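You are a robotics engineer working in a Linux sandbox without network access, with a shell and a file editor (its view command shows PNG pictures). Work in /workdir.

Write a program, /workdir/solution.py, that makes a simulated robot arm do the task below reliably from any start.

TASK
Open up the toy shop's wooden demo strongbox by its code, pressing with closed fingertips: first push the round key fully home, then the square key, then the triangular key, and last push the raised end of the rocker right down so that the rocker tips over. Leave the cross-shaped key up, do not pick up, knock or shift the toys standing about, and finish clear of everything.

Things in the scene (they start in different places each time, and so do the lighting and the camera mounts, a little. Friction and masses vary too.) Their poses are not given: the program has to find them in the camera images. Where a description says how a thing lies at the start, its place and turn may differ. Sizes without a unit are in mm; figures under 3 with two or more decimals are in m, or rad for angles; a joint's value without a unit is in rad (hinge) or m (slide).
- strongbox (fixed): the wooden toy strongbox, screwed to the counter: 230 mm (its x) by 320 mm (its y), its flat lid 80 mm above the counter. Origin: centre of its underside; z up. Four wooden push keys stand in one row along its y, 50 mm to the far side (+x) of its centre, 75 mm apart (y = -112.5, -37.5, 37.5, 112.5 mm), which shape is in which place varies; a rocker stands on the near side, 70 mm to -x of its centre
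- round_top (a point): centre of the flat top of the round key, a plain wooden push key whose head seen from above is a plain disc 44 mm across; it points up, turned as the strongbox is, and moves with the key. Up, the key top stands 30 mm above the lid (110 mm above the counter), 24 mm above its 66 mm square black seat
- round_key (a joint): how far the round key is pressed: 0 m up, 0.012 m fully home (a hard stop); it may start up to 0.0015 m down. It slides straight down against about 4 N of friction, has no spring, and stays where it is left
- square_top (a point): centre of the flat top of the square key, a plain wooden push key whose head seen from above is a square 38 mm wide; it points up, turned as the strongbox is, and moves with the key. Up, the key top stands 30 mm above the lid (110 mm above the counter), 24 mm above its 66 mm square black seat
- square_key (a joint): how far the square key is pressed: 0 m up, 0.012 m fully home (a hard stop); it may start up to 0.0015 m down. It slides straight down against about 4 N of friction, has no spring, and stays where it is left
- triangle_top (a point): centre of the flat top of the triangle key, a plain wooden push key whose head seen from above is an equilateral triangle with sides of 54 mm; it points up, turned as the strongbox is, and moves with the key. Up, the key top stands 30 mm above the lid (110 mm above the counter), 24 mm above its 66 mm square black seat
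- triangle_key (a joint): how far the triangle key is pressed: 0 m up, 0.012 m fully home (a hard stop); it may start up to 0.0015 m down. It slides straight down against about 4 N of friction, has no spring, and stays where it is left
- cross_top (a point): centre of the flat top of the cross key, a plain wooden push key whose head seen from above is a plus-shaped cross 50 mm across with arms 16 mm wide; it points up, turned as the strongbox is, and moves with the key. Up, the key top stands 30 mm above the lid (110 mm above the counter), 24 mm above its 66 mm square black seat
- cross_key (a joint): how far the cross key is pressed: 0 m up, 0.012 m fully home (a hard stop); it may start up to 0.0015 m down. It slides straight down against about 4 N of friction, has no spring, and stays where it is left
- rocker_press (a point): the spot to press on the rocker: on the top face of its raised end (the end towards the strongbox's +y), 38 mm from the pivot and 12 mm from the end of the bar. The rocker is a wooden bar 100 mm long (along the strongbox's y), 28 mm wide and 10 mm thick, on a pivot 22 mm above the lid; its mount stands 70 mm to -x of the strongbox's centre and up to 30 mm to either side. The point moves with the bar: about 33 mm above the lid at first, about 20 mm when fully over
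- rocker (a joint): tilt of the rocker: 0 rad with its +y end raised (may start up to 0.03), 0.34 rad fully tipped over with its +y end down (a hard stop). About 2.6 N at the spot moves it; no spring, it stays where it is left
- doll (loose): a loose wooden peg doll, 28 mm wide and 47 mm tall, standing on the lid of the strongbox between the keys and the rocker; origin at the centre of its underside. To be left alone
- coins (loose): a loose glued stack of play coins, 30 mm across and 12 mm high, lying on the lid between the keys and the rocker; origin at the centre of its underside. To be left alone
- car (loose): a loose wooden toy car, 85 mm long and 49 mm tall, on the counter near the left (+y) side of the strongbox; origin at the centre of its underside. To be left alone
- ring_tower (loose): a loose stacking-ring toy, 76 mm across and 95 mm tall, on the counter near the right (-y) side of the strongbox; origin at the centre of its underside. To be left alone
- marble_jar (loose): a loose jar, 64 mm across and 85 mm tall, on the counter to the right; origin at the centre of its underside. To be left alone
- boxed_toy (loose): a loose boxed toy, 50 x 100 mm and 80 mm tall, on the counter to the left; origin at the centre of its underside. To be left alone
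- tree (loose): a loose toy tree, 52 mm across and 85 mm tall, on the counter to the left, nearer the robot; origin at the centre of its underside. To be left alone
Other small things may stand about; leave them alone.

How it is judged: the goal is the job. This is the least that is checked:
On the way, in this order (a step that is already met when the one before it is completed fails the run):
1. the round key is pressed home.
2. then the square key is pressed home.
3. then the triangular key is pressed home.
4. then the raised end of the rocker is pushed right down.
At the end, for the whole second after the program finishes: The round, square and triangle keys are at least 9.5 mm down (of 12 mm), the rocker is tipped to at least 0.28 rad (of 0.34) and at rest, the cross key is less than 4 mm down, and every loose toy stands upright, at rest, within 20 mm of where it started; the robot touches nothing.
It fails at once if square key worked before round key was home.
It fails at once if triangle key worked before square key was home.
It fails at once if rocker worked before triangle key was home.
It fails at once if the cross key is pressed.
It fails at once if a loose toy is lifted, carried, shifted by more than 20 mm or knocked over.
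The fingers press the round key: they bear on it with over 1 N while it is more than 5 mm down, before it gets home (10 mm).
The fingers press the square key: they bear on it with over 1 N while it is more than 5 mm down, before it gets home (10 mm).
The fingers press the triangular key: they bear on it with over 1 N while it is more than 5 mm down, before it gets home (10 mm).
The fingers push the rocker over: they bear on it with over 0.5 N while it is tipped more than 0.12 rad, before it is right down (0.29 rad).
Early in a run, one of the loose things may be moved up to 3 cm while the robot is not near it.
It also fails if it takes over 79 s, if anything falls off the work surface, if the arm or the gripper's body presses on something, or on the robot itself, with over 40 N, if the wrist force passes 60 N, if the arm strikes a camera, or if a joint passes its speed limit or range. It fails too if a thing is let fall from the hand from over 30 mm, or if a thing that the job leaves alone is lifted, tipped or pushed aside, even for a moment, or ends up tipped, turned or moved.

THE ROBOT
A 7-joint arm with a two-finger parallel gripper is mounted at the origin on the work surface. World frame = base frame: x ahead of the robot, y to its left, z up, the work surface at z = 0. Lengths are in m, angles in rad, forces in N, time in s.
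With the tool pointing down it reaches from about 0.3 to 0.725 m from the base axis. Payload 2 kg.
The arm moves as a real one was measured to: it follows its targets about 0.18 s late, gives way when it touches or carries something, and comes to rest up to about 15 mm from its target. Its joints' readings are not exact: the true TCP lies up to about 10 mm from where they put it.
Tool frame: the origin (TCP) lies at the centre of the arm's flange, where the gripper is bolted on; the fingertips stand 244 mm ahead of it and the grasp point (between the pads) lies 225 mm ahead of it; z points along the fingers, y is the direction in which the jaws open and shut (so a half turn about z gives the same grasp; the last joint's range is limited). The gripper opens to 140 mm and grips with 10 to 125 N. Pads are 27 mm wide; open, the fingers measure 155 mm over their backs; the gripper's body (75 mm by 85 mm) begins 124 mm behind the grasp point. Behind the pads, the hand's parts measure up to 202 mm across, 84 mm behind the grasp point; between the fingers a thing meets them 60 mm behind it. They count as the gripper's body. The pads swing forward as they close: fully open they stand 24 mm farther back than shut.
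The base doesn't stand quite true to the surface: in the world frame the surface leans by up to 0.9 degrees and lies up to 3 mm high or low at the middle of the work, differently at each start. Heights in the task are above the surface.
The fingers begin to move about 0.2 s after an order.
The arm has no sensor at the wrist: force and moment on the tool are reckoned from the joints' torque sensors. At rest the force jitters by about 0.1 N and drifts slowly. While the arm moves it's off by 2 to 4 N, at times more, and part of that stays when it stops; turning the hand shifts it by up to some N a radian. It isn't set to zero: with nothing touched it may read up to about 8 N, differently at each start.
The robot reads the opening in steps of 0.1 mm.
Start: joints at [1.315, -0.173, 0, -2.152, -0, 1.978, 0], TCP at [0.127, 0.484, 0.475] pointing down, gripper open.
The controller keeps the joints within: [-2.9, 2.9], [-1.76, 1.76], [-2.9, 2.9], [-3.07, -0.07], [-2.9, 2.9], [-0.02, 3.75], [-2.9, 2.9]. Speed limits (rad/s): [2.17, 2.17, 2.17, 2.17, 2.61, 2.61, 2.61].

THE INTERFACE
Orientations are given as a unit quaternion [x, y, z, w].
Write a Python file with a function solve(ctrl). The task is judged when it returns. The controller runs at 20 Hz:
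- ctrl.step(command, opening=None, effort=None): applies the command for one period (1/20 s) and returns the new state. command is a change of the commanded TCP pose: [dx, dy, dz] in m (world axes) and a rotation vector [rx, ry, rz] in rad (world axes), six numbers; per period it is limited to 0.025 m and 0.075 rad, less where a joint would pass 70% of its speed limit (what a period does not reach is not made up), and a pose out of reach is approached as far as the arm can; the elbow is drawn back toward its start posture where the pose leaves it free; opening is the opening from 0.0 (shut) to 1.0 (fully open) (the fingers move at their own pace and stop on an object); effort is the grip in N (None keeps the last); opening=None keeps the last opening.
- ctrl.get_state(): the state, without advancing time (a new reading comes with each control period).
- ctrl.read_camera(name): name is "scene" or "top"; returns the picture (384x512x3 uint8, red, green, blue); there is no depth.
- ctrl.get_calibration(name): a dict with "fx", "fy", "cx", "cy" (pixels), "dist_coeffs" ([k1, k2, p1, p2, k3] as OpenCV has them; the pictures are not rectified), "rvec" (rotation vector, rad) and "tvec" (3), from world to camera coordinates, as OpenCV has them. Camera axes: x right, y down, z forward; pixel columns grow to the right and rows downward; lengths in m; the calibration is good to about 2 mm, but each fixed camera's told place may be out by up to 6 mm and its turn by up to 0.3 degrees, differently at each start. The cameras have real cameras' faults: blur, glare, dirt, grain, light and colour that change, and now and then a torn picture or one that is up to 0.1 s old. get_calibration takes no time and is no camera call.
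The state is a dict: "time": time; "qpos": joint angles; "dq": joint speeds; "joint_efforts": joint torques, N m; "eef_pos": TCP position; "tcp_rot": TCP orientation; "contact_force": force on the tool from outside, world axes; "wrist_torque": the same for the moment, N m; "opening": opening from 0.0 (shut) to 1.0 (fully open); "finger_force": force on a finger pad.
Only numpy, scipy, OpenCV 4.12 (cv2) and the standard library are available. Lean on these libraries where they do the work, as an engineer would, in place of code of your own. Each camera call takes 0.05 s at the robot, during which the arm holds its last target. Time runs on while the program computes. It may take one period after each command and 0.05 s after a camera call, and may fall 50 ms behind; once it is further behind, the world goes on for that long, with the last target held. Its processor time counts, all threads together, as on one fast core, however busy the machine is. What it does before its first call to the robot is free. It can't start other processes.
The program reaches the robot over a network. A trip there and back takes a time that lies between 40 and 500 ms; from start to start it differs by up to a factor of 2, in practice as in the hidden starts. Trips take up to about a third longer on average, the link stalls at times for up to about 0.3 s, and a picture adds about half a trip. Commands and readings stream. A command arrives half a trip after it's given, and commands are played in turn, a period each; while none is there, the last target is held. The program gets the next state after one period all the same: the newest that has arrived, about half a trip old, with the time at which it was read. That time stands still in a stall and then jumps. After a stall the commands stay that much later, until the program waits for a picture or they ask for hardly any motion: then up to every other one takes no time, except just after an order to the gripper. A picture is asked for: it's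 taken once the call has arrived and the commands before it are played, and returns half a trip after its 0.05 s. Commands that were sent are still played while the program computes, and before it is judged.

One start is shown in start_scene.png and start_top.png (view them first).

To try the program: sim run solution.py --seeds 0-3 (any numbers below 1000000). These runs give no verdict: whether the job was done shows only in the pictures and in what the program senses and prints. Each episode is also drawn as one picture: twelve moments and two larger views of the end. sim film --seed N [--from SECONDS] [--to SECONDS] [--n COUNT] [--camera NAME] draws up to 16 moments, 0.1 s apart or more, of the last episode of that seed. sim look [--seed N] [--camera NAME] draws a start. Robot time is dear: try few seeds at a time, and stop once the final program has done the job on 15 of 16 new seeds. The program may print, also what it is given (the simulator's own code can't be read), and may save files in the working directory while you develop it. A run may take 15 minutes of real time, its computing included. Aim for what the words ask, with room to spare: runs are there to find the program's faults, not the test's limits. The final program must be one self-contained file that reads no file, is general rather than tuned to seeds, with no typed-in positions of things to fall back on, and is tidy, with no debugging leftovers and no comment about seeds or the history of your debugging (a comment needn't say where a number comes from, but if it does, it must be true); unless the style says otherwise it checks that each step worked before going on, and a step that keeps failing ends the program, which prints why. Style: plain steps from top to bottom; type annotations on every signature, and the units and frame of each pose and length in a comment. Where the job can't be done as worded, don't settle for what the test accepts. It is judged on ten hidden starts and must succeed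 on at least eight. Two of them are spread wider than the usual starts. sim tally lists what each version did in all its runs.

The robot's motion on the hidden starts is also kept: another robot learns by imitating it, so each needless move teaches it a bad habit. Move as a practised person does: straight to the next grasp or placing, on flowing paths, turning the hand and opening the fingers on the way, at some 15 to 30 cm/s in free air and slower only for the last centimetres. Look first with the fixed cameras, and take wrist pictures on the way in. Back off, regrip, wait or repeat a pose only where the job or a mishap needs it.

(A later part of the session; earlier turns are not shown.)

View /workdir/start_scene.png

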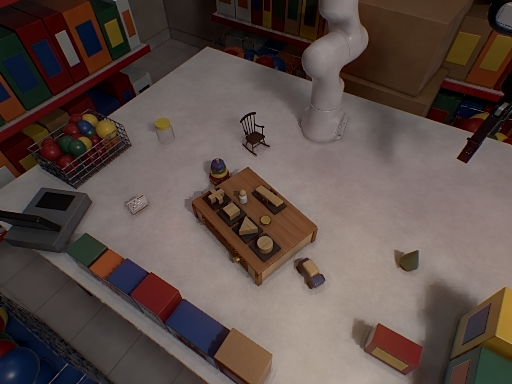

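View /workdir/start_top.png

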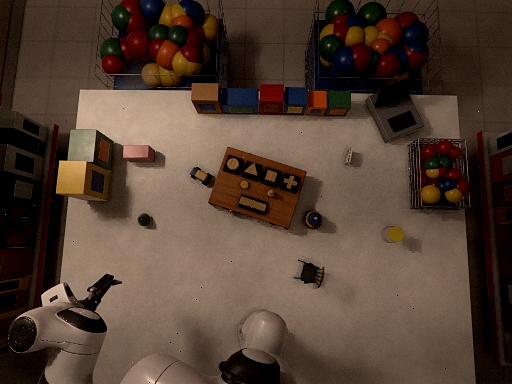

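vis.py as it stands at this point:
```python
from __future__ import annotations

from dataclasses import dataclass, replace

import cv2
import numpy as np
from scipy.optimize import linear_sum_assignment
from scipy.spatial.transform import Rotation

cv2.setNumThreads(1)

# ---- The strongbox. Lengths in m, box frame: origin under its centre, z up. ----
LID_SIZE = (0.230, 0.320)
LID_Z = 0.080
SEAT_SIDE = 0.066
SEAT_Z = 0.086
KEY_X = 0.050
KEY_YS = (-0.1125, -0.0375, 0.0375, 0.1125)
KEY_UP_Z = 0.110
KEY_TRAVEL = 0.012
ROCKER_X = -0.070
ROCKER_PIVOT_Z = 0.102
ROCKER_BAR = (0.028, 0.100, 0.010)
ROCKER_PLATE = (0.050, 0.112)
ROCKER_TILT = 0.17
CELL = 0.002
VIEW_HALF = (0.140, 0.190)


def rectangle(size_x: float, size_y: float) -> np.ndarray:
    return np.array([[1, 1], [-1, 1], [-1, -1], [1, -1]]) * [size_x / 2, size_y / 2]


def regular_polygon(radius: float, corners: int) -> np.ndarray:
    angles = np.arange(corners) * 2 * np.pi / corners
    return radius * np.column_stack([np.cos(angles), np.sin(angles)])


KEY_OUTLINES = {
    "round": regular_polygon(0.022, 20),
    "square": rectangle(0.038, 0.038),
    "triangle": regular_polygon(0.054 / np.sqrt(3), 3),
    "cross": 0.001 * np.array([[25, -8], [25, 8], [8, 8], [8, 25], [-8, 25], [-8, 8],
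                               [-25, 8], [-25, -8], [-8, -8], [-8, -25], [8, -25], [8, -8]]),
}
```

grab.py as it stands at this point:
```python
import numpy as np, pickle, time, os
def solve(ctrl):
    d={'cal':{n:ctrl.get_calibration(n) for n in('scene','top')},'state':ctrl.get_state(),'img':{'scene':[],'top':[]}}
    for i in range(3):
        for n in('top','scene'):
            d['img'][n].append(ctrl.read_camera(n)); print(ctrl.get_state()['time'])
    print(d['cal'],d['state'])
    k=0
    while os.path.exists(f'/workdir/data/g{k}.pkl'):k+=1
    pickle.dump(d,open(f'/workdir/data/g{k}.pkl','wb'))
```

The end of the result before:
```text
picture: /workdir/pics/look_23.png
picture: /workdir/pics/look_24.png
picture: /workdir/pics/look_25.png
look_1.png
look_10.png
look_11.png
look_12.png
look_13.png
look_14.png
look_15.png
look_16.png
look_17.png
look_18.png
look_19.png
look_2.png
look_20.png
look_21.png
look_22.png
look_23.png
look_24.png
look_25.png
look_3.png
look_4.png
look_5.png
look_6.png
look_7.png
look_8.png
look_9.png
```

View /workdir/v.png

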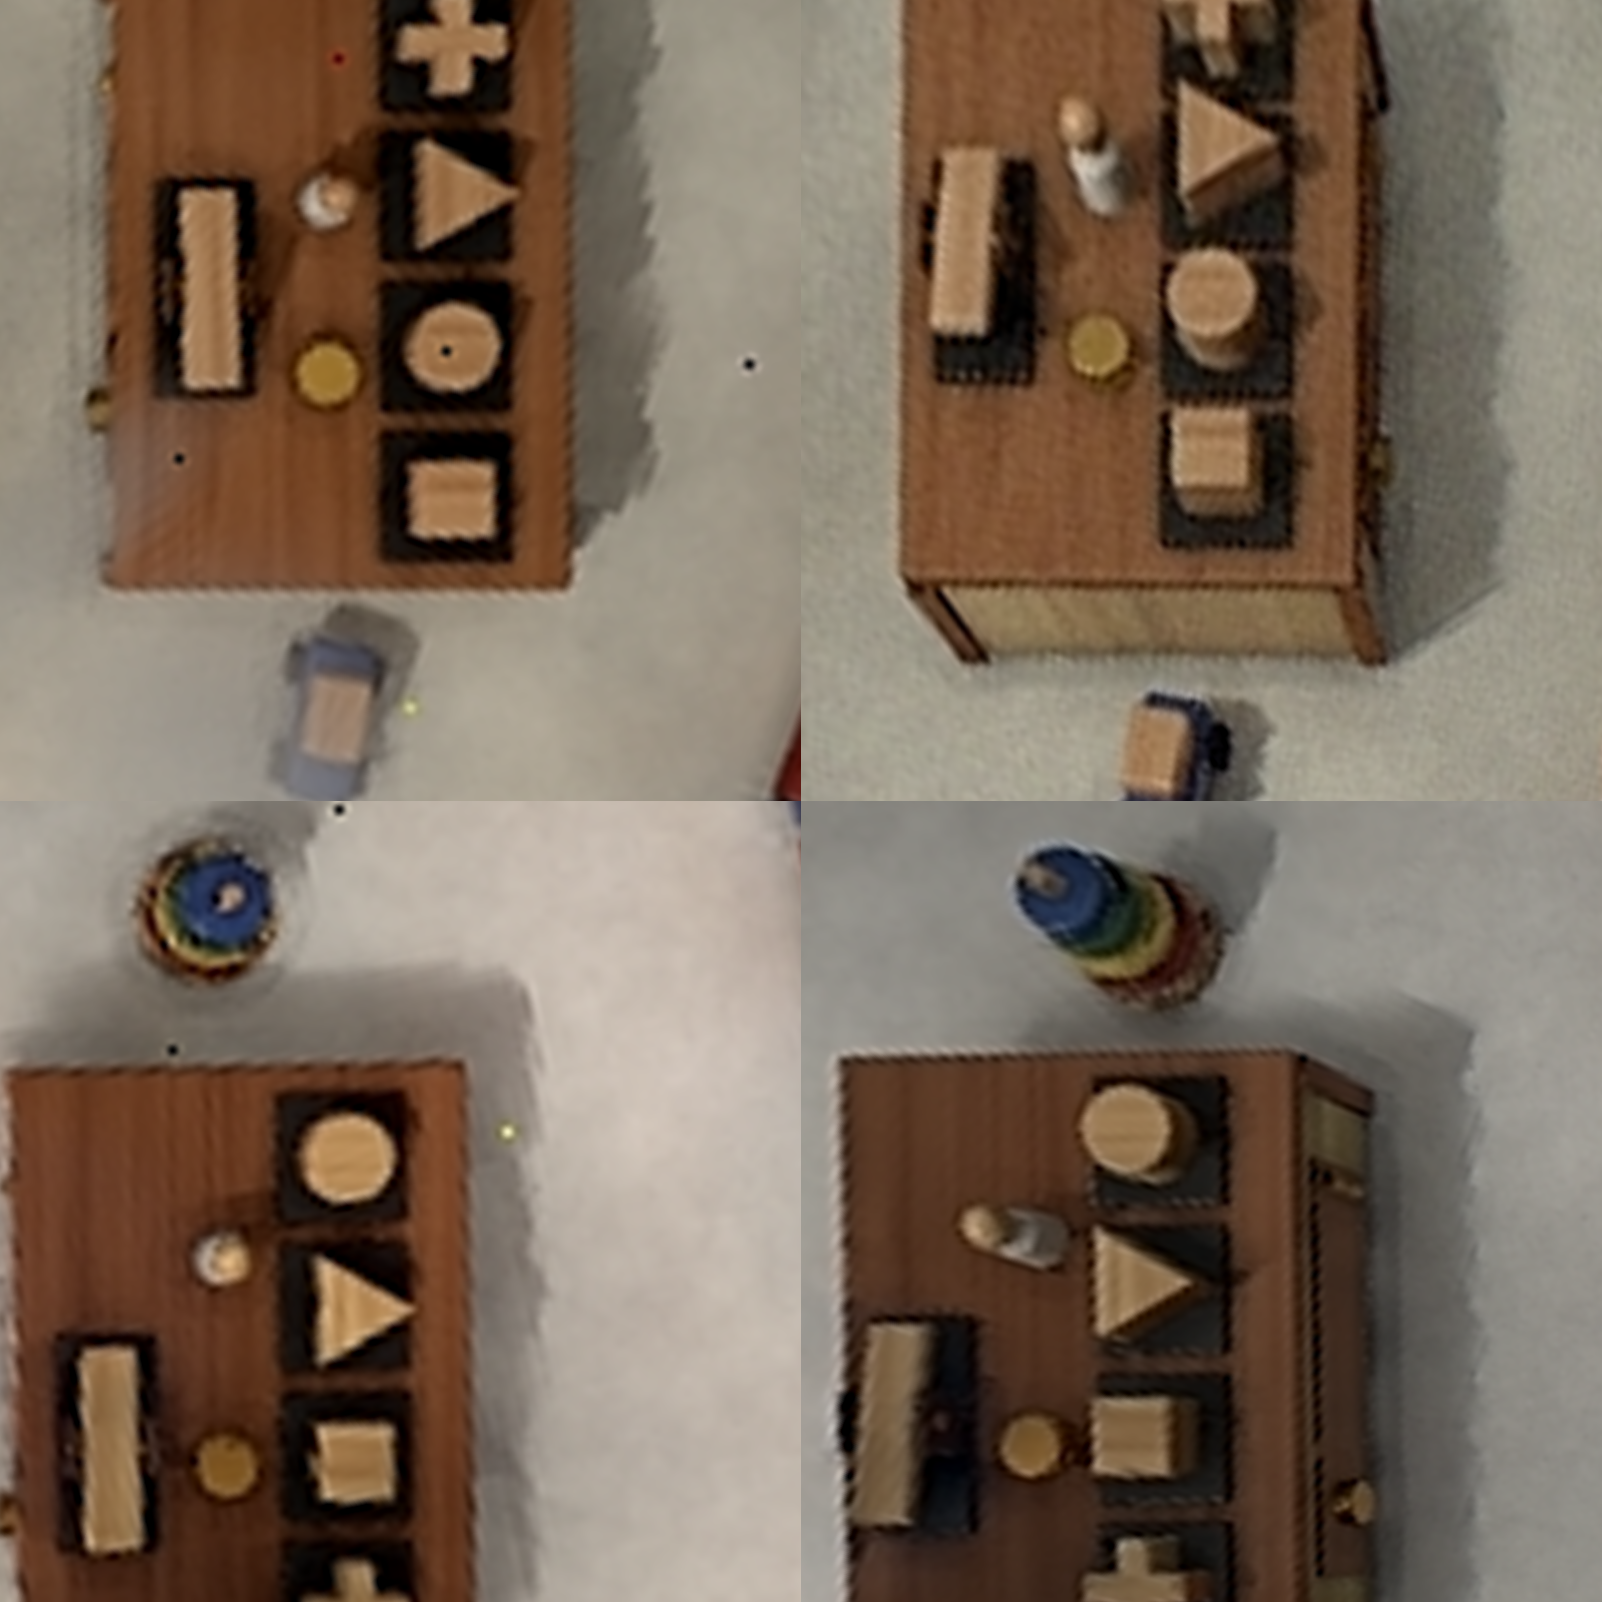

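```bash
cd /workdir; python3 -c "
import cv2,numpy as np
ims=[cv2.resize(cv2.imread(f'pics/look_{i}.png')[110:260,160:360],None,fx=1.7,fy=1.7,interpolation=cv2.INTER_CUBIC) for i in range(2,26)]
cv2.imwrite('v.png',np.vstack([np.hstack(ims[i:i+5]+[ims[0]*0]*(5-len(ims[i:i+5]))) for i in range(0,24,5)]))"
```

View /workdir/v.png

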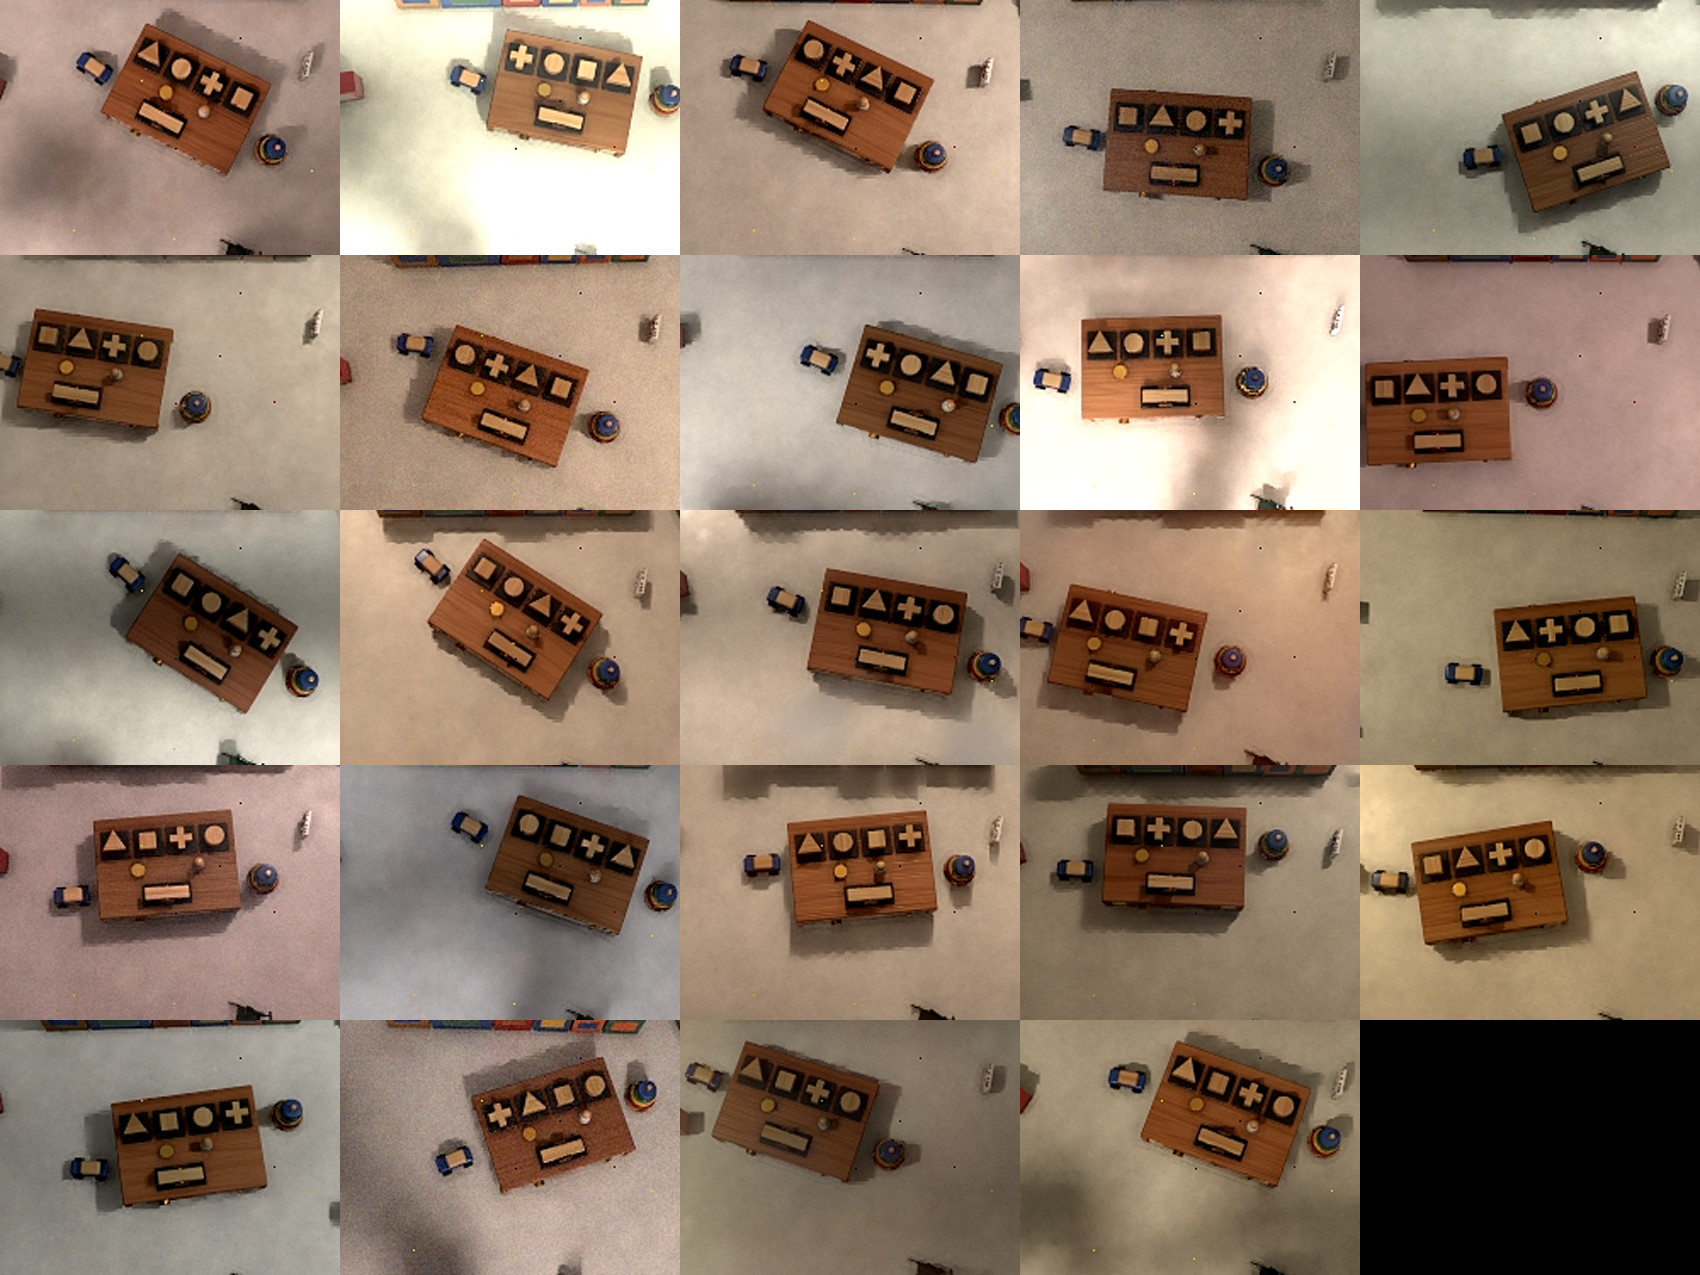

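```bash
cd /workdir; cat > vis.py <<'E'
"""Opens the toy strongbox: presses the round, square and triangular keys, then tips the rocker.

Frames: "world" is the robot's base frame; "box" has its origin at the centre of the
strongbox's underside, z up. Lengths are in m, angles in rad, forces in N, times in s.
"""
from __future__ import annotations

from dataclasses import dataclass, replace
from typing import Any

import cv2
import numpy as np
from scipy.interpolate import CubicSpline
from scipy.optimize import linear_sum_assignment
from scipy.spatial.transform import Rotation

# The strongbox (m, box frame).
LID_SIZE = (0.230, 0.320)
LID_Z = 0.080
SEAT_SIZE = (0.066, 0.066)
SEAT_Z = 0.086
KEY_X = 0.050
KEY_YS = (-0.1125, -0.0375, 0.0375, 0.1125)
KEY_UP_Z = 0.110
KEY_HOME_Z = 0.098
ROCKER_X = -0.070
ROCKER_MAX_Y = 0.030            # how far the mount may stand to either side
ROCKER_PLATE_SIZE = (0.050, 0.110)
ROCKER_BAR_SIZE = (0.028, 0.100)
ROCKER_BAR_THICKNESS = 0.010
ROCKER_MIDDLE_Z = 0.107         # top face of the bar, over the pivot
ROCKER_TILT = 0.17              # rad from level, at either stop
ROCKER_SPOT_Y = 0.038           # from the pivot
ROCKER_UP_Z = 0.113
ROCKER_DOWN_Z = 0.100

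# Vision. A "view" is a picture rectified to the plane of the key tops: columns run along
# the box's x, rows along its y, and the box's centre is in the middle.
CELL = 0.002                    # m per view pixel
LID_CELLS = (55, 78)            # half size of a view that lies just inside the lid, pixels
SEARCH_CENTRE = (0.52, 0.0)     # middle of the arm's reach (m, world frame)
SEARCH_HALF = 0.48              # m to each side of it
LID, BLACK, WOOD_TOP, WOOD_SIDE = SHADES = (120, 20, 220, 110)  # grey levels of the drawing
MIN_MATCH = 0.70                # correlation of drawing and view that counts as found
MIN_SHAPE_LEAD = 0.02           # correlation by which the best key order must beat any swap


class Failure(Exception):
    """A step did not work; the message says why."""


@dataclass(frozen=True)
class Box:
    """Where the strongbox stands and how its parts are arranged."""

    xy: np.ndarray                              # its centre (m, world frame)
    yaw: float                                  # rad about the world's z
    rocker_y: float = 0.0                       # the pivot (m, box frame)
    shapes: tuple[str, ...] = ("round",) * 4    # key shapes, in the order of KEY_YS

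    def axes(self) -> np.ndarray:
        """Rotation matrix from the box frame to the world frame."""
        return Rotation.from_euler("z", self.yaw).as_matrix()

    def to_world(self, x: float, y: float, z: float) -> np.ndarray:
        """A point (m, box frame) in the world frame."""
        return self.axes() @ [x, y, z] + [*self.xy, 0.0]


@dataclass(frozen=True)
class Picture:
    """A grey picture and the calibration of the camera that took it."""

    grey: np.ndarray
    matrix: np.ndarray          # intrinsics, pixels
    distortion: np.ndarray
    rotation: np.ndarray        # world frame to camera frame
    translation: np.ndarray     # m, camera frame

    def view(self, box: Box, half: tuple[int, int], cell: float = CELL) -> np.ndarray:
        """The view of `box`, `half` pixels to each side, at `cell` m per pixel."""
        corner = box.to_world(-half[0] * cell, -half[1] * cell, KEY_UP_Z)
        view_to_camera = np.column_stack([self.rotation @ box.axes()[:, :2] * cell,
                                          self.rotation @ corner + self.translation])
        maps = cv2.initUndistortRectifyMap(
            self.matrix, self.distortion, None, np.linalg.inv(view_to_camera),
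            (2 * half[0] + 1, 2 * half[1] + 1), cv2.CV_32FC1)
        return cv2.remap(self.grey, *maps, cv2.INTER_LINEAR, borderMode=cv2.BORDER_REPLICATE)

    def eye(self, box: Box) -> np.ndarray:
        """The camera's place (m, box frame)."""
        return box.axes().T @ (-self.rotation.T @ self.translation - [*box.xy, 0.0])


def take_picture(ctrl: Any, name: str) -> Picture:
    """Reads a camera. Red and green show the pale wood best."""
    cal = ctrl.get_calibration(name)
    grey = ctrl.read_camera(name)[..., :2].mean(axis=2, dtype=np.float32)
    matrix = np.array([[cal["fx"], 0, cal["cx"]], [0, cal["fy"], cal["cy"]], [0, 0, 1]])
    return Picture(grey, matrix, np.array(cal["dist_coeffs"], float),
                   Rotation.from_rotvec(np.array(cal["rvec"])).as_matrix(), np.array(cal["tvec"]))


def rectangle(size: tuple[float, float]) -> np.ndarray:
    """Corners (m) of a rectangle about the origin."""
    return np.array([[1, 1], [-1, 1], [-1, -1], [1, -1]]) * size / 2


def regular_polygon(radius: float, corners: int) -> np.ndarray:
    """Corners (m) of a regular polygon about the origin, the first on +x."""
    angles = np.arange(corners) * 2 * np.pi / corners
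    return radius * np.column_stack([np.cos(angles), np.sin(angles)])


# The key heads seen from above (m, box axes, about the key's centre).
KEY_OUTLINES = {
    "round": regular_polygon(0.022, 20),
    "square": rectangle((0.038, 0.038)),
    "triangle": regular_polygon(0.054 / np.sqrt(3), 3),
    "cross": 0.001 * np.array([[25, -8], [25, 8], [8, 8], [8, 25], [-8, 25], [-8, 8],
                               [-25, 8], [-25, -8], [-8, -8], [-8, -25], [8, -25], [8, -8]]),
}


def draw_lid(box: Box, eye: np.ndarray) -> np.ndarray:
    """The view of the lid that a camera at `eye` (m, box frame) should have."""
    fine, shift = 4, 4  # drawn at 4 times the size, with 4 fractional bits
    size = 2 * np.array(LID_CELLS) + 1
    canvas = np.full(size[::-1] * fine, LID, np.uint8)

    def pixels(outline: np.ndarray, z: float | np.ndarray) -> np.ndarray:
        along_ray = np.reshape((eye[2] - KEY_UP_Z) / (eye[2] - z), (-1, 1))
        in_plane = eye[:2] + (outline - eye[:2]) * along_ray
        return np.int32(((in_plane / CELL + size / 2) * fine - 0.5) * 2 ** shift)

    def block(outline: np.ndarray, low: float | np.ndarray, high: float | np.ndarray,
              side_shade: int, top_shade: int) -> None:
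        foot, top = pixels(outline, low), pixels(outline, high)
        for i in range(len(outline)):
            wall = np.array([foot[i - 1], foot[i], top[i], top[i - 1]])
            cv2.fillConvexPoly(canvas, wall, side_shade, shift=shift)
        cv2.fillPoly(canvas, [top], top_shade, shift=shift)

    pivot = (ROCKER_X, box.rocker_y)
    bar = rectangle(ROCKER_BAR_SIZE)
    bar_z = ROCKER_MIDDLE_Z + ROCKER_TILT * bar[:, 1]
    block(rectangle(ROCKER_PLATE_SIZE) + pivot, LID_Z, SEAT_Z, BLACK, BLACK)
    block(bar + pivot, bar_z - ROCKER_BAR_THICKNESS, bar_z, WOOD_SIDE, WOOD_TOP)
    for y in KEY_YS:
        block(rectangle(SEAT_SIZE) + (KEY_X, y), LID_Z, SEAT_Z, BLACK, BLACK)
    for y, shape in zip(KEY_YS, box.shapes):
        block(KEY_OUTLINES[shape] + (KEY_X, y), KEY_HOME_Z - 0.004, KEY_UP_Z, WOOD_SIDE, WOOD_TOP)
    drawing = cv2.resize(np.float32(canvas), tuple(size), interpolation=cv2.INTER_AREA)
    return cv2.GaussianBlur(drawing, (0, 0), 0.8)


def best_match(view: np.ndarray, drawing: np.ndarray) -> tuple[float, np.ndarray]:
    """Best correlation of `drawing` within `view`, and its offset from the middle (pixels)."""
    scores = cv2.matchTemplate(view, drawing, cv2.TM_CCOEFF_NORMED)
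    _, score, _, place = cv2.minMaxLoc(scores)
    return score, np.array(place) - (np.array(scores.shape[::-1]) - 1) / 2


def search_box(picture: Picture) -> Box:
    """The box's rough pose, by trying its drawing at every place and turn facing the robot."""
    cell = 2 * CELL
    half = round(SEARCH_HALF / cell)
    found = []
    overhead = draw_lid(Box(np.zeros(2), 0.0), np.array([0.0, 0.0, 100.0]))[::2, ::2]
    for yaw in np.radians(np.arange(-88, 89, 4)):
        frame = Box(np.array(SEARCH_CENTRE), yaw)
        score, offset = best_match(picture.view(frame, (half, half), cell), overhead)
        found.append((score, replace(frame, xy=frame.to_world(*offset * cell, 0.0)[:2])))
    return max(found, key=lambda candidate: candidate[0])[1]


def align_box(picture: Picture, box: Box) -> tuple[Box, float]:
    """The pose near `box` that fits the picture best, and the correlation it reaches."""
    margin = 14  # pixels
    drawing = draw_lid(box, picture.eye(box))
    view = picture.view(box, (LID_CELLS[0] + margin, LID_CELLS[1] + margin))
    warp = np.float32(np.column_stack([np.eye(2), best_match(view, drawing)[1] + margin]))
    try:
        score, warp = cv2.findTransformECC(
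            drawing, view, warp, cv2.MOTION_EUCLIDEAN,
            (cv2.TERM_CRITERIA_COUNT | cv2.TERM_CRITERIA_EPS, 30, 1e-4), None, 3)
    except cv2.error:  # the fit did not converge
        return box, 0.0
    offset = (warp @ [*LID_CELLS, 1] - LID_CELLS - margin) * CELL  # m, box frame
    turn = float(np.arctan2(warp[1, 0], warp[0, 0]))
    return replace(box, xy=box.to_world(*offset, 0.0)[:2], yaw=box.yaw + turn), score


def patch(view: np.ndarray, x: float, y: float, half: tuple[float, float]) -> np.ndarray:
    """The part of a view about (x, y) that reaches `half` to each side (m, box frame)."""
    middle = (np.array(view.shape[::-1]) - 1) / 2
    size = tuple(2 * round(h / CELL) + 1 for h in half)
    return cv2.getRectSubPix(view, size, tuple(middle + np.array([x, y]) / CELL))


def find_rocker(picture: Picture, box: Box) -> float:
    """The y of the rocker's pivot (m, box frame)."""
    drawing = draw_lid(replace(box, rocker_y=0.0), picture.eye(box))
    view = picture.view(box, LID_CELLS)
    _, offset = best_match(patch(view, ROCKER_X, 0.0, (0.032, 0.080 + ROCKER_MAX_Y)),
                           patch(drawing, ROCKER_X, 0.0, (0.028, 0.070)))
    return offset[1] * CELL


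def shape_scores(picture: Picture, box: Box) -> np.ndarray:
    """How well each key (rows) correlates with each shape (columns)."""
    view = picture.view(box, LID_CELLS)
    scores = np.zeros((len(KEY_YS), len(KEY_OUTLINES)))
    for column, shape in enumerate(KEY_OUTLINES):
        drawing = draw_lid(replace(box, shapes=(shape,) * 4), picture.eye(box))
        for row, y in enumerate(KEY_YS):
            scores[row, column] = best_match(patch(view, KEY_X, y, (0.032, 0.032)),
                                             patch(drawing, KEY_X, y, (0.030, 0.030)))[0]
    return scores


def assign_shapes(scores: np.ndarray) -> tuple[tuple[str, ...], float]:
    """The best order of the shapes, and its lead over the best swap of two keys."""
    _, columns = linear_sum_assignment(scores, maximize=True)
    loss = scores[:, columns].diagonal()[:, None] - scores[:, columns]
    lead = (loss + loss.T)[np.triu_indices(len(columns), 1)].min()
    return tuple(list(KEY_OUTLINES)[column] for column in columns), lead


def fit_box(picture: Picture, rough: Box) -> tuple[Box, float, np.ndarray]:
    """The box as one picture shows it, the correlation reached, and the shape scores."""
    box, _ = align_box(picture, rough)
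    box = replace(box, rocker_y=find_rocker(picture, box),
                  shapes=assign_shapes(shape_scores(picture, box))[0])
    box, _ = align_box(picture, box)
    box = replace(box, rocker_y=find_rocker(picture, box))
    box, score = align_box(picture, box)
    return box, score, shape_scores(picture, box)
E
cat > t2.py <<'E'
import pickle,time,glob,sys
from vis import *
class C:
    def __init__(s,cal,img): s.c=cal;s.i=img
    def get_calibration(s,n): return s.c[n]
    def read_camera(s,n): return s.i[n]
tiles=[]
def show(tag,p,r):
    b,sc,ss=r
    print(tag,b.xy.round(4),round(np.degrees(b.yaw),1),round(b.rocker_y,3),[x[:2] for x in b.shapes],round(sc,3),round(assign_shapes(ss)[1],3))
    v=p.view(b,LID_CELLS);v=(v-v.min())/np.ptp(v)*255
    tiles.append(np.hstack([v,draw_lid(b,p.eye(b))]))
for k in(0,1):
    d=pickle.load(open(f'data/g{k}.pkl','rb'))
    for i in range(3):
        c=C(d['cal'],{n:d['img'][n][i] for n in d['img']})
        t=time.process_time();p=take_picture(c,'top');r=fit_box(p,search_box(p));q=take_picture(c,'scene');r2=fit_box(q,r[0]);print(time.process_time()-t,search_box(q))
        show('top',p,r);show('sce',q,r2)
for i in range(2,26):
    c=C(d['cal'],{'top':cv2.imread(f'pics/look_{i}.png')[...,::-1]});p=take_picture(c,'top');show(i,p,fit_box(p,search_box(p)))
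cv2.imwrite('v.png',cv2.resize(np.vstack([np.hstack(tiles[i:i+6]) for i in range(0,36,6)]),None,fx=1.4,fy=1.4))
E
python3 t2.py
```

View /workdir/v.png

```text
0.3177172370000001 Box(xy=array([ 0.52183797, -0.14114043]), yaw=np.float64(-0.3490658503988659), rocker_y=0.0, shapes=('round', 'round', 'round', 'round'))
top [ 0.5305 -0.1398] -21.3 0.008 ['cr', 'tr', 'ro', 'sq'] 0.898 0.109
sce [ 0.5189 -0.1432] -21.0 0.008 ['cr', 'tr', 'ro', 'sq'] 0.761 0.089
0.3145486529999999 Box(xy=array([ 0.52183797, -0.14114043]), yaw=np.float64(-0.3490658503988659), rocker_y=0.0, shapes=('round', 'round', 'round', 'round'))
top [ 0.5305 -0.1398] -21.2 0.008 ['cr', 'tr', 'ro', 'sq'] 0.899 0.109
sce [ 0.5187 -0.1433] -21.0 0.008 ['cr', 'tr', 'ro', 'sq'] 0.792 0.091
0.31145039600000013 Box(xy=array([ 0.52183797, -0.14114043]), yaw=np.float64(-0.3490658503988659), rocker_y=0.0, shapes=('round', 'round', 'round', 'round'))
top [ 0.5305 -0.1398] -21.2 0.008 ['cr', 'tr', 'ro', 'sq'] 0.899 0.109
sce [ 0.5189 -0.1432] -21.0 0.008 ['cr', 'tr', 'ro', 'sq'] 0.763 0.088
0.3509831609999998 Box(xy=array([0.49915615, 0.16268231]), yaw=np.float64(0.13962634015954636), rocker_y=0.0, shapes=('round', 'round', 'round', 'round'))
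top [0.4856 0.1636] 10.4 0.028 ['ro', 'tr', 'sq', 'cr'] 0.865 0.099
sce [0.4968 0.1572] 10.4 0.028 ['ro', 'tr', 'sq', 'cr'] 0.61 0.122
0.34656221700000023 Box(xy=array([0.49915615, 0.16268231]), yaw=np.float64(0.13962634015954636), rocker_y=0.0, shapes=('round', 'round', 'round', 'round'))
top [0.4856 0.1636] 10.4 0.028 ['ro', 'tr', 'sq', 'cr'] 0.865 0.099
sce [0.4967 0.1572] 10.4 0.028 ['ro', 'tr', 'sq', 'cr'] 0.624 0.124
0.3826117029999998 Box(xy=array([0.49915615, 0.16268231]), yaw=np.float64(0.13962634015954636), rocker_y=0.0, shapes=('round', 'round', 'round', 'round'))
top [0.4856 0.1636] 10.4 0.028 ['ro', 'tr', 'sq', 'cr'] 0.865 0.099
sce [0.4968 0.1572] 10.4 0.028 ['ro', 'tr', 'sq', 'cr'] 0.608 0.124
2 [ 0.5986 -0.0325] -27.9 0.028 ['sq', 'cr', 'ro', 'tr'] 0.901 0.117
3 [ 0.6143 -0.12  ] -13.1 -0.002 ['tr', 'sq', 'ro', 'cr'] 0.878 0.116
4 [0.6092 0.0059] -27.4 0.022 ['sq', 'tr', 'cr', 'ro'] 0.839 0.119
5 [0.4963 0.033 ] -4.9 0.002 ['cr', 'ro', 'tr', 'sq'] 0.854 0.126
6 [ 0.4998 -0.1196] 17.0 -0.004 ['tr', 'cr', 'ro', 'sq'] 0.773 0.114
7 [0.5696 0.1727] -10.5 0.028 ['ro', 'cr', 'tr', 'sq'] 0.815 0.101
8 [0.506  0.0163] -20.5 -0.02 ['sq', 'tr', 'cr', 'ro'] 0.862 0.115
9 [ 0.5052 -0.1506] -17.6 -0.002 ['sq', 'tr', 'ro', 'cr'] 0.911 0.106
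10 [0.5697 0.0889] 0.9 -0.028 ['sq', 'cr', 'ro', 'tr'] 0.708 0.091
11 [0.4734 0.2125] 1.5 -0.002 ['ro', 'cr', 'tr', 'sq'] 0.875 0.119
12 [ 0.5432 -0.0898] -33.8 -0.024 ['cr', 'tr', 'ro', 'sq'] 0.789 0.112
13 [ 0.5777 -0.0086] -34.2 -0.03 ['cr', 'tr', 'ro', 'sq'] 0.784 0.11
14 [ 0.5475 -0.0792] -11.6 0.0 ['ro', 'cr', 'tr', 'sq'] 0.84 0.115
15 [0.5132 0.145 ] -13.6 0.02 ['cr', 'sq', 'ro', 'tr'] 0.868 0.115
16 [ 0.4955 -0.0825] 4.5 -0.008 ['sq', 'ro', 'cr', 'tr'] 0.899 0.114
17 [0.598  0.0131] 3.3 0.002 ['ro', 'cr', 'sq', 'tr'] 0.859 0.095
18 [ 0.595  -0.1259] -21.0 0.024 ['tr', 'cr', 'sq', 'ro'] 0.863 0.091
19 [ 0.5934 -0.0222] 4.3 -0.01 ['cr', 'sq', 'ro', 'tr'] 0.802 0.11
20 [0.6209 0.0377] -3.5 0.006 ['tr', 'ro', 'cr', 'sq'] 0.845 0.108
21 [0.5595 0.0977] 8.4 0.018 ['ro', 'cr', 'tr', 'sq'] 0.833 0.126
22 [ 0.5393 -0.0362] 6.4 0.028 ['cr', 'ro', 'sq', 'tr'] 0.831 0.112
23 [ 0.5856 -0.0937] 16.1 0.002 ['ro', 'sq', 'tr', 'cr'] 0.836 0.126
24 [0.6206 0.1263] -19.5 -0.002 ['ro', 'cr', 'sq', 'tr'] 0.786 0.124
25 [ 0.611  -0.0778] -21.5 -0.012 ['ro', 'cr', 'sq', 'tr'] 0.855 0.111
[ WARN:0@6.798] global loadsave.cpp:1063 imwrite_ Unsupported depth image for selected encoder is fallbacked to CV_8U.
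```

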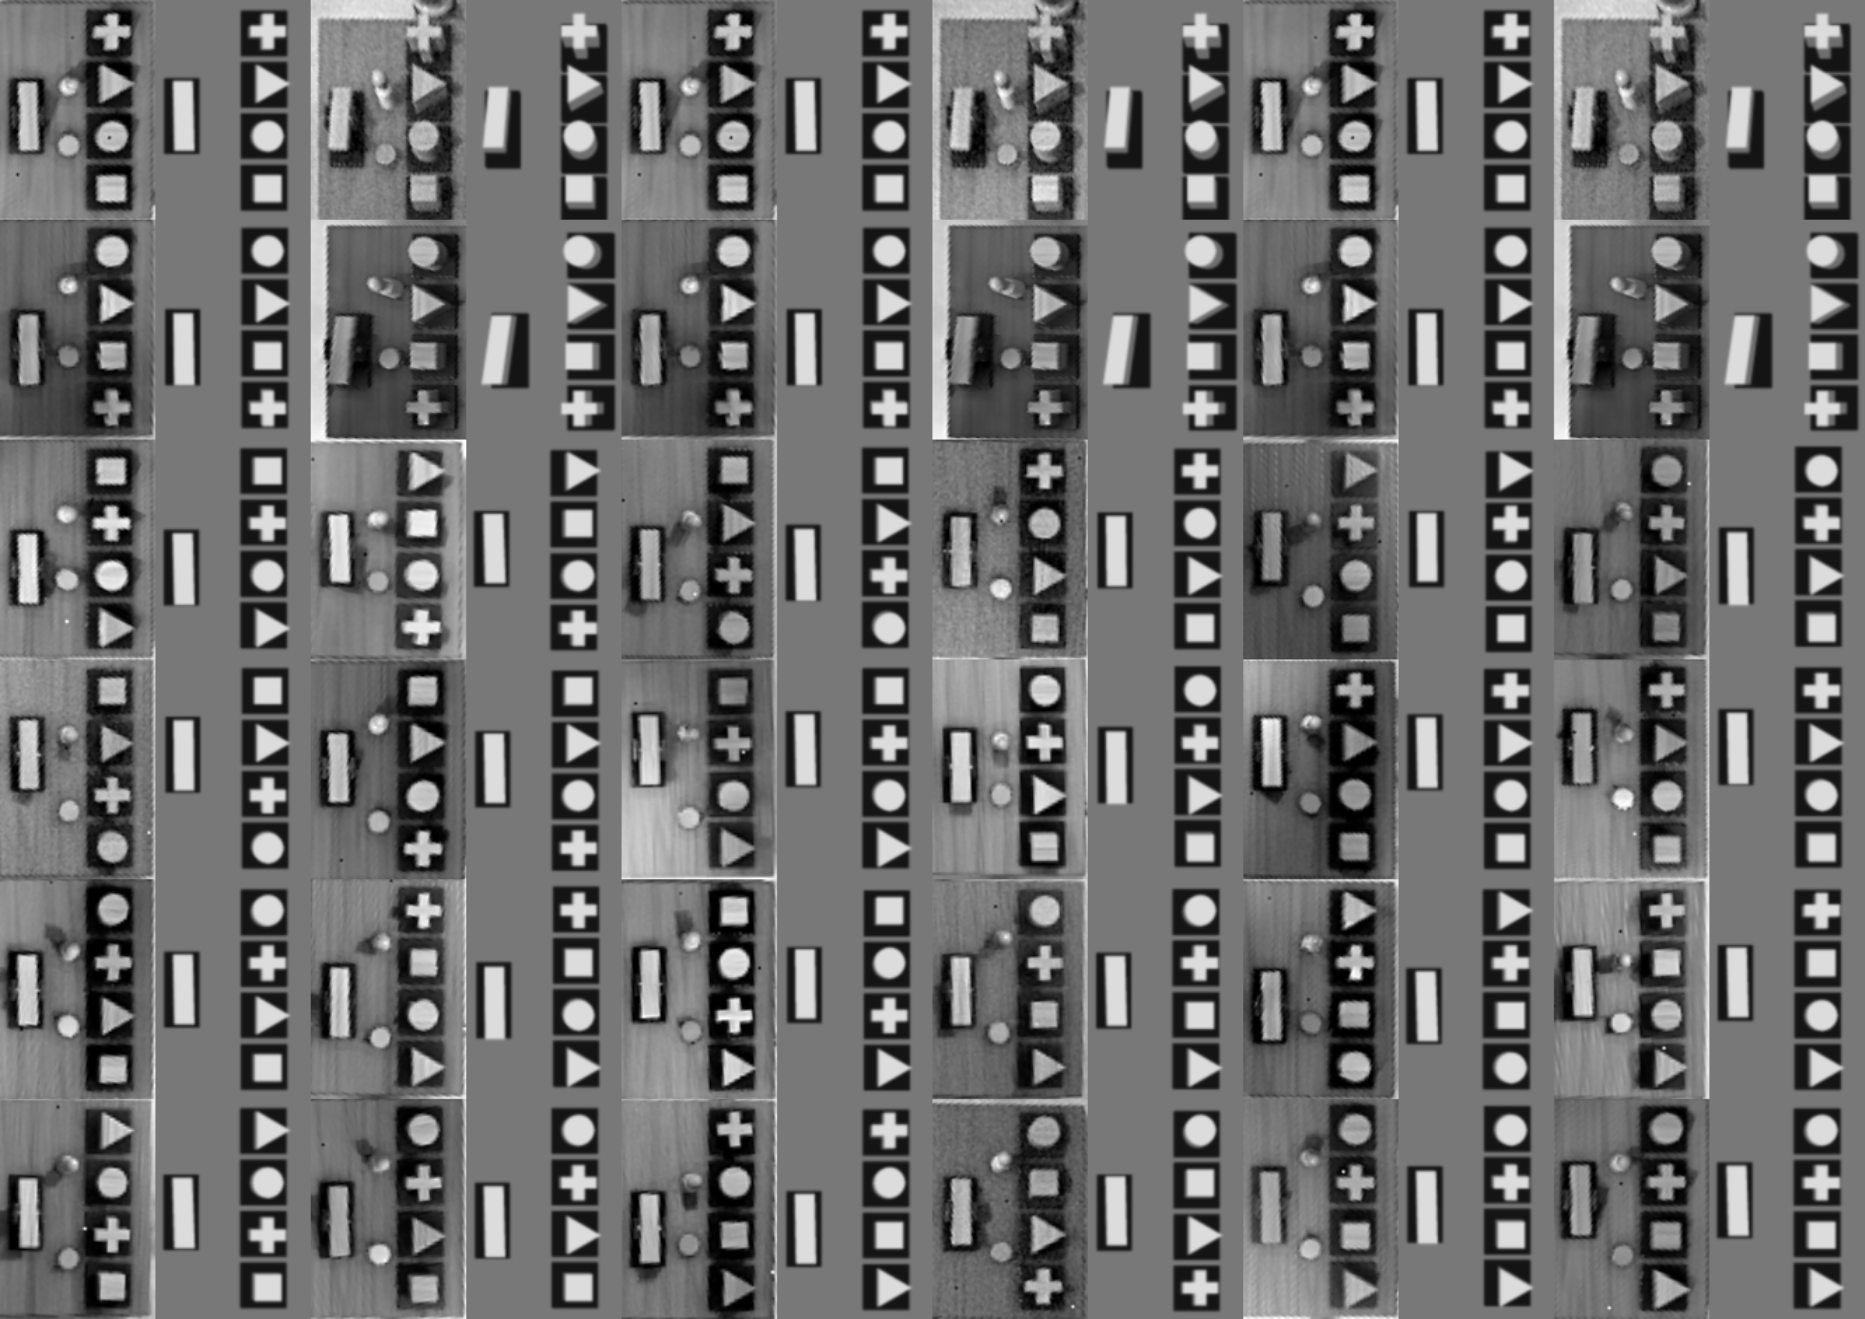

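```bash
cd /workdir; python3 - <<'E'
s=open('vis.py').read()
s=s.replace("LID, BLACK, WOOD_TOP, WOOD_SIDE = SHADES = (120, 20, 220, 110)","COUNTER, LID, BLACK, WOOD_TOP, WOOD_SIDE = 220, 120, 20, 200, 110")
s=s.replace("fine, LID, np.uint8","fine, COUNTER, np.uint8")
s=s.replace("    block(rectangle(ROCKER_PLATE_SIZE)","    block(rectangle(LID_SIZE), 0.0, LID_Z, WOOD_SIDE, LID)\n    block(rectangle(ROCKER_PLATE_SIZE)")
open('vis.py','w').write(s)
E
python3 t2.py 2>&1 | grep -E '^(top|sce)'
cat vis.py > exp1.py; cat >> exp1.py <<'E'

import pickle, os
def solve(ctrl):
    p=take_picture(ctrl,'top');q=take_picture(ctrl,'scene')
    a=fit_box(p,search_box(p));b=fit_box(q,a[0]);print(a[:2],b[:2])
    box=replace(a[0],xy=(a[0].xy+b[0].xy)/2)
    s=ctrl.get_state();log=[];pics=[]
    R=Rotation.from_quat(s['tcp_rot']);tip=s['eef_pos']+R.apply([0,0,.244])
    Rg=Rotation.from_euler('z',box.yaw)*Rotation.from_euler('x',np.pi)
    def go(t,r,tag):
        nonlocal R,tip,s
        d=(t-r.apply([0,0,.244]))-(tip-R.apply([0,0,.244]))
        s=ctrl.step(np.r_[d,(r*R.inv()).as_rotvec()],opening=0.);R=r;tip=t.copy()
        log.append(dict(s,cmd=tip.copy(),tag=tag,cr=r.as_quat()))
    def move(t,r,T,tag):
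        t0,R0=tip.copy(),R;w=(r*R0.inv()).as_rotvec()
        for u in np.linspace(0,1,int(T*20)+1)[1:]:
            u=u*u*(3-2*u);go(t0+(t-t0)*u,Rotation.from_rotvec(w*u)*R0,tag)
    def real(): return s['eef_pos']+Rotation.from_quat(s['tcp_rot']).apply([0,0,.244])
    T=[box.to_world(KEY_X,KEY_YS[box.shapes.index(k)],.11) for k in('round','square','triangle')]+[box.to_world(ROCKER_X,box.rocker_y+.038,.113)]
    for i,t in enumerate(T):
        move(t+[0,0,.05],Rg,3.2 if i==0 else 1.2,'move')
        move(tip,Rg,1.,'wait')
        e=t-real();e[2]=0;print('err',e,real()[2]-tip[2])
        move(tip+e,Rg,.5,'fix');move(tip,Rg,.5,'wait');print('err',t-real())
        f0=s['contact_force'][2]
        while s['contact_force'][2]-f0<12 and tip[2]>.06: go(tip-[0,0,[.001,.0015,.002,.0015][i]],Rg,'down')
        move(tip,Rg,.8,'hold')
        pics.append(ctrl.read_camera('scene'))
        move(np.r_[tip[:2],.16],Rg,.8,'up')
    move(tip+[0,0,.08],Rg,.8,'up');move(tip,Rg,.8,'wait')
    pics.append(ctrl.read_camera('scene'));pics.append(ctrl.read_camera('top'))
    k=0
    while os.path.exists(f'/workdir/data/e{k}.pkl'):k+=1
    pickle.dump(dict(log=log,pics=pics,T=T,cal={n:ctrl.get_calibration(n) for n in('scene','top')}),open(f'/workdir/data/e{k}.pkl','wb'))
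E
sim run exp1.py --seeds 0-1 --film; python3 -c "import matplotlib"
```

```text
top [ 0.5307 -0.1399] -21.3 0.008 ['cr', 'tr', 'ro', 'sq'] 0.887 0.108
sce [ 0.5187 -0.1431] -21.0 0.008 ['cr', 'tr', 'ro', 'sq'] 0.885 0.085
top [ 0.5307 -0.1399] -21.3 0.008 ['cr', 'tr', 'ro', 'sq'] 0.886 0.109
sce [ 0.5185 -0.1432] -21.1 0.008 ['cr', 'tr', 'ro', 'sq'] 0.853 0.09
top [ 0.5307 -0.1399] -21.3 0.008 ['cr', 'tr', 'ro', 'sq'] 0.887 0.109
sce [ 0.5187 -0.143 ] -21.1 0.008 ['cr', 'tr', 'ro', 'sq'] 0.884 0.081
top [0.4857 0.1642] 10.3 0.028 ['ro', 'tr', 'sq', 'cr'] 0.875 0.099
sce [0.4964 0.1571] 10.5 0.028 ['ro', 'tr', 'sq', 'cr'] 0.891 0.119
top [0.4857 0.1642] 10.2 0.028 ['ro', 'tr', 'sq', 'cr'] 0.875 0.1
sce [0.4963 0.157 ] 10.5 0.028 ['ro', 'tr', 'sq', 'cr'] 0.894 0.12
top [0.4857 0.1642] 10.3 0.028 ['ro', 'tr', 'sq', 'cr'] 0.875 0.099
sce [0.4964 0.1571] 10.5 0.028 ['ro', 'tr', 'sq', 'cr'] 0.891 0.121
seed 0: ran (39.69 s, 0.31 s of it while the program computed)
  peaks (forces smoothed over 0.04 s; joint_speed as a share of its limit): {'wrist_N': 23.43, 'joint_speed': 0.28}
  printed:
    (Box(xy=array([ 0.53074645, -0.1399388 ]), yaw=np.float64(-0.37186987719639614), rocker_y=np.float64(0.008), shapes=('cross', 'triangle', 'round', 'square')), 0.8866825947109473) (Box(xy=array([ 0.51871589, -0.14307989]), yaw=np.float64(-0.36737212848408557), rocker_y=np.float64(0.008), shapes=('cross', 'triangle', 'round', 'square')), 0.8846979863917643)
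    err [0.00150102 0.00019367 0.        ] -0.0017647724597263381
    err [-0.00158737 -0.00480754 -0.04787768]
    err [ 0.00243215 -0.00372337  0.        ] -0.00022541103043699495
    err [-5.69246484e-05 -1.79728187e-03 -4.97168854e-02]
    err [-0.00738488 -0.00016523  0.        ] -0.0010426225778749076
    err [-0.00031124 -0.00082914 -0.04918329]
    err [-0.00414333  0.00077719  0.        ] -0.00011752808293785666
    err [-1.80200900e-03  1.90741005e-05 -4.90304757e-02]
seed 1: ran (40.87 s, 0.24 s of it while the program computed)
  peaks (forces smoothed over 0.04 s; joint_speed as a share of its limit): {'wrist_N': 22.77, 'joint_speed': 0.18}
  printed:
    (Box(xy=array([0.48570769, 0.16416286]), yaw=np.float64(0.17892933523384497), rocker_y=np.float64(0.028), shapes=('round', 'triangle', 'square', 'cross')), 0.8748313739535772) (Box(xy=array([0.49639857, 0.15708532]), yaw=np.float64(0.18324541854948845), rocker_y=np.float64(0.028), shapes=('round', 'triangle', 'square', 'cross')), 0.8912350513202312)
    err [0.00340379 0.00312957 0.        ] -0.0003829907736229432
    err [ 0.00048635 -0.0007306  -0.05015851]
    err [ 0.00223641 -0.00066542  0.        ] -0.0009463906889015938
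    err [ 0.00042696  0.00103136 -0.04970434]
    err [-0.01017284 -0.00446865  0.        ] -0.0020088864584352495
    err [-0.0005052   0.00038431 -0.04825777]
    err [-0.00704378  0.00298385  0.        ] -0.0003871080470453925
    err [-0.00074993 -0.00132849 -0.04895655]
seed 0 drawn, picture: /workdir/pics/film_4_0.png
seed 1 drawn, picture: /workdir/pics/film_4_1.png
2 run
Traceback (most recent call last):
  File "<string>", line 1, in <module>
    import matplotlib
ModuleNotFoundError: No module named 'matplotlib'
```

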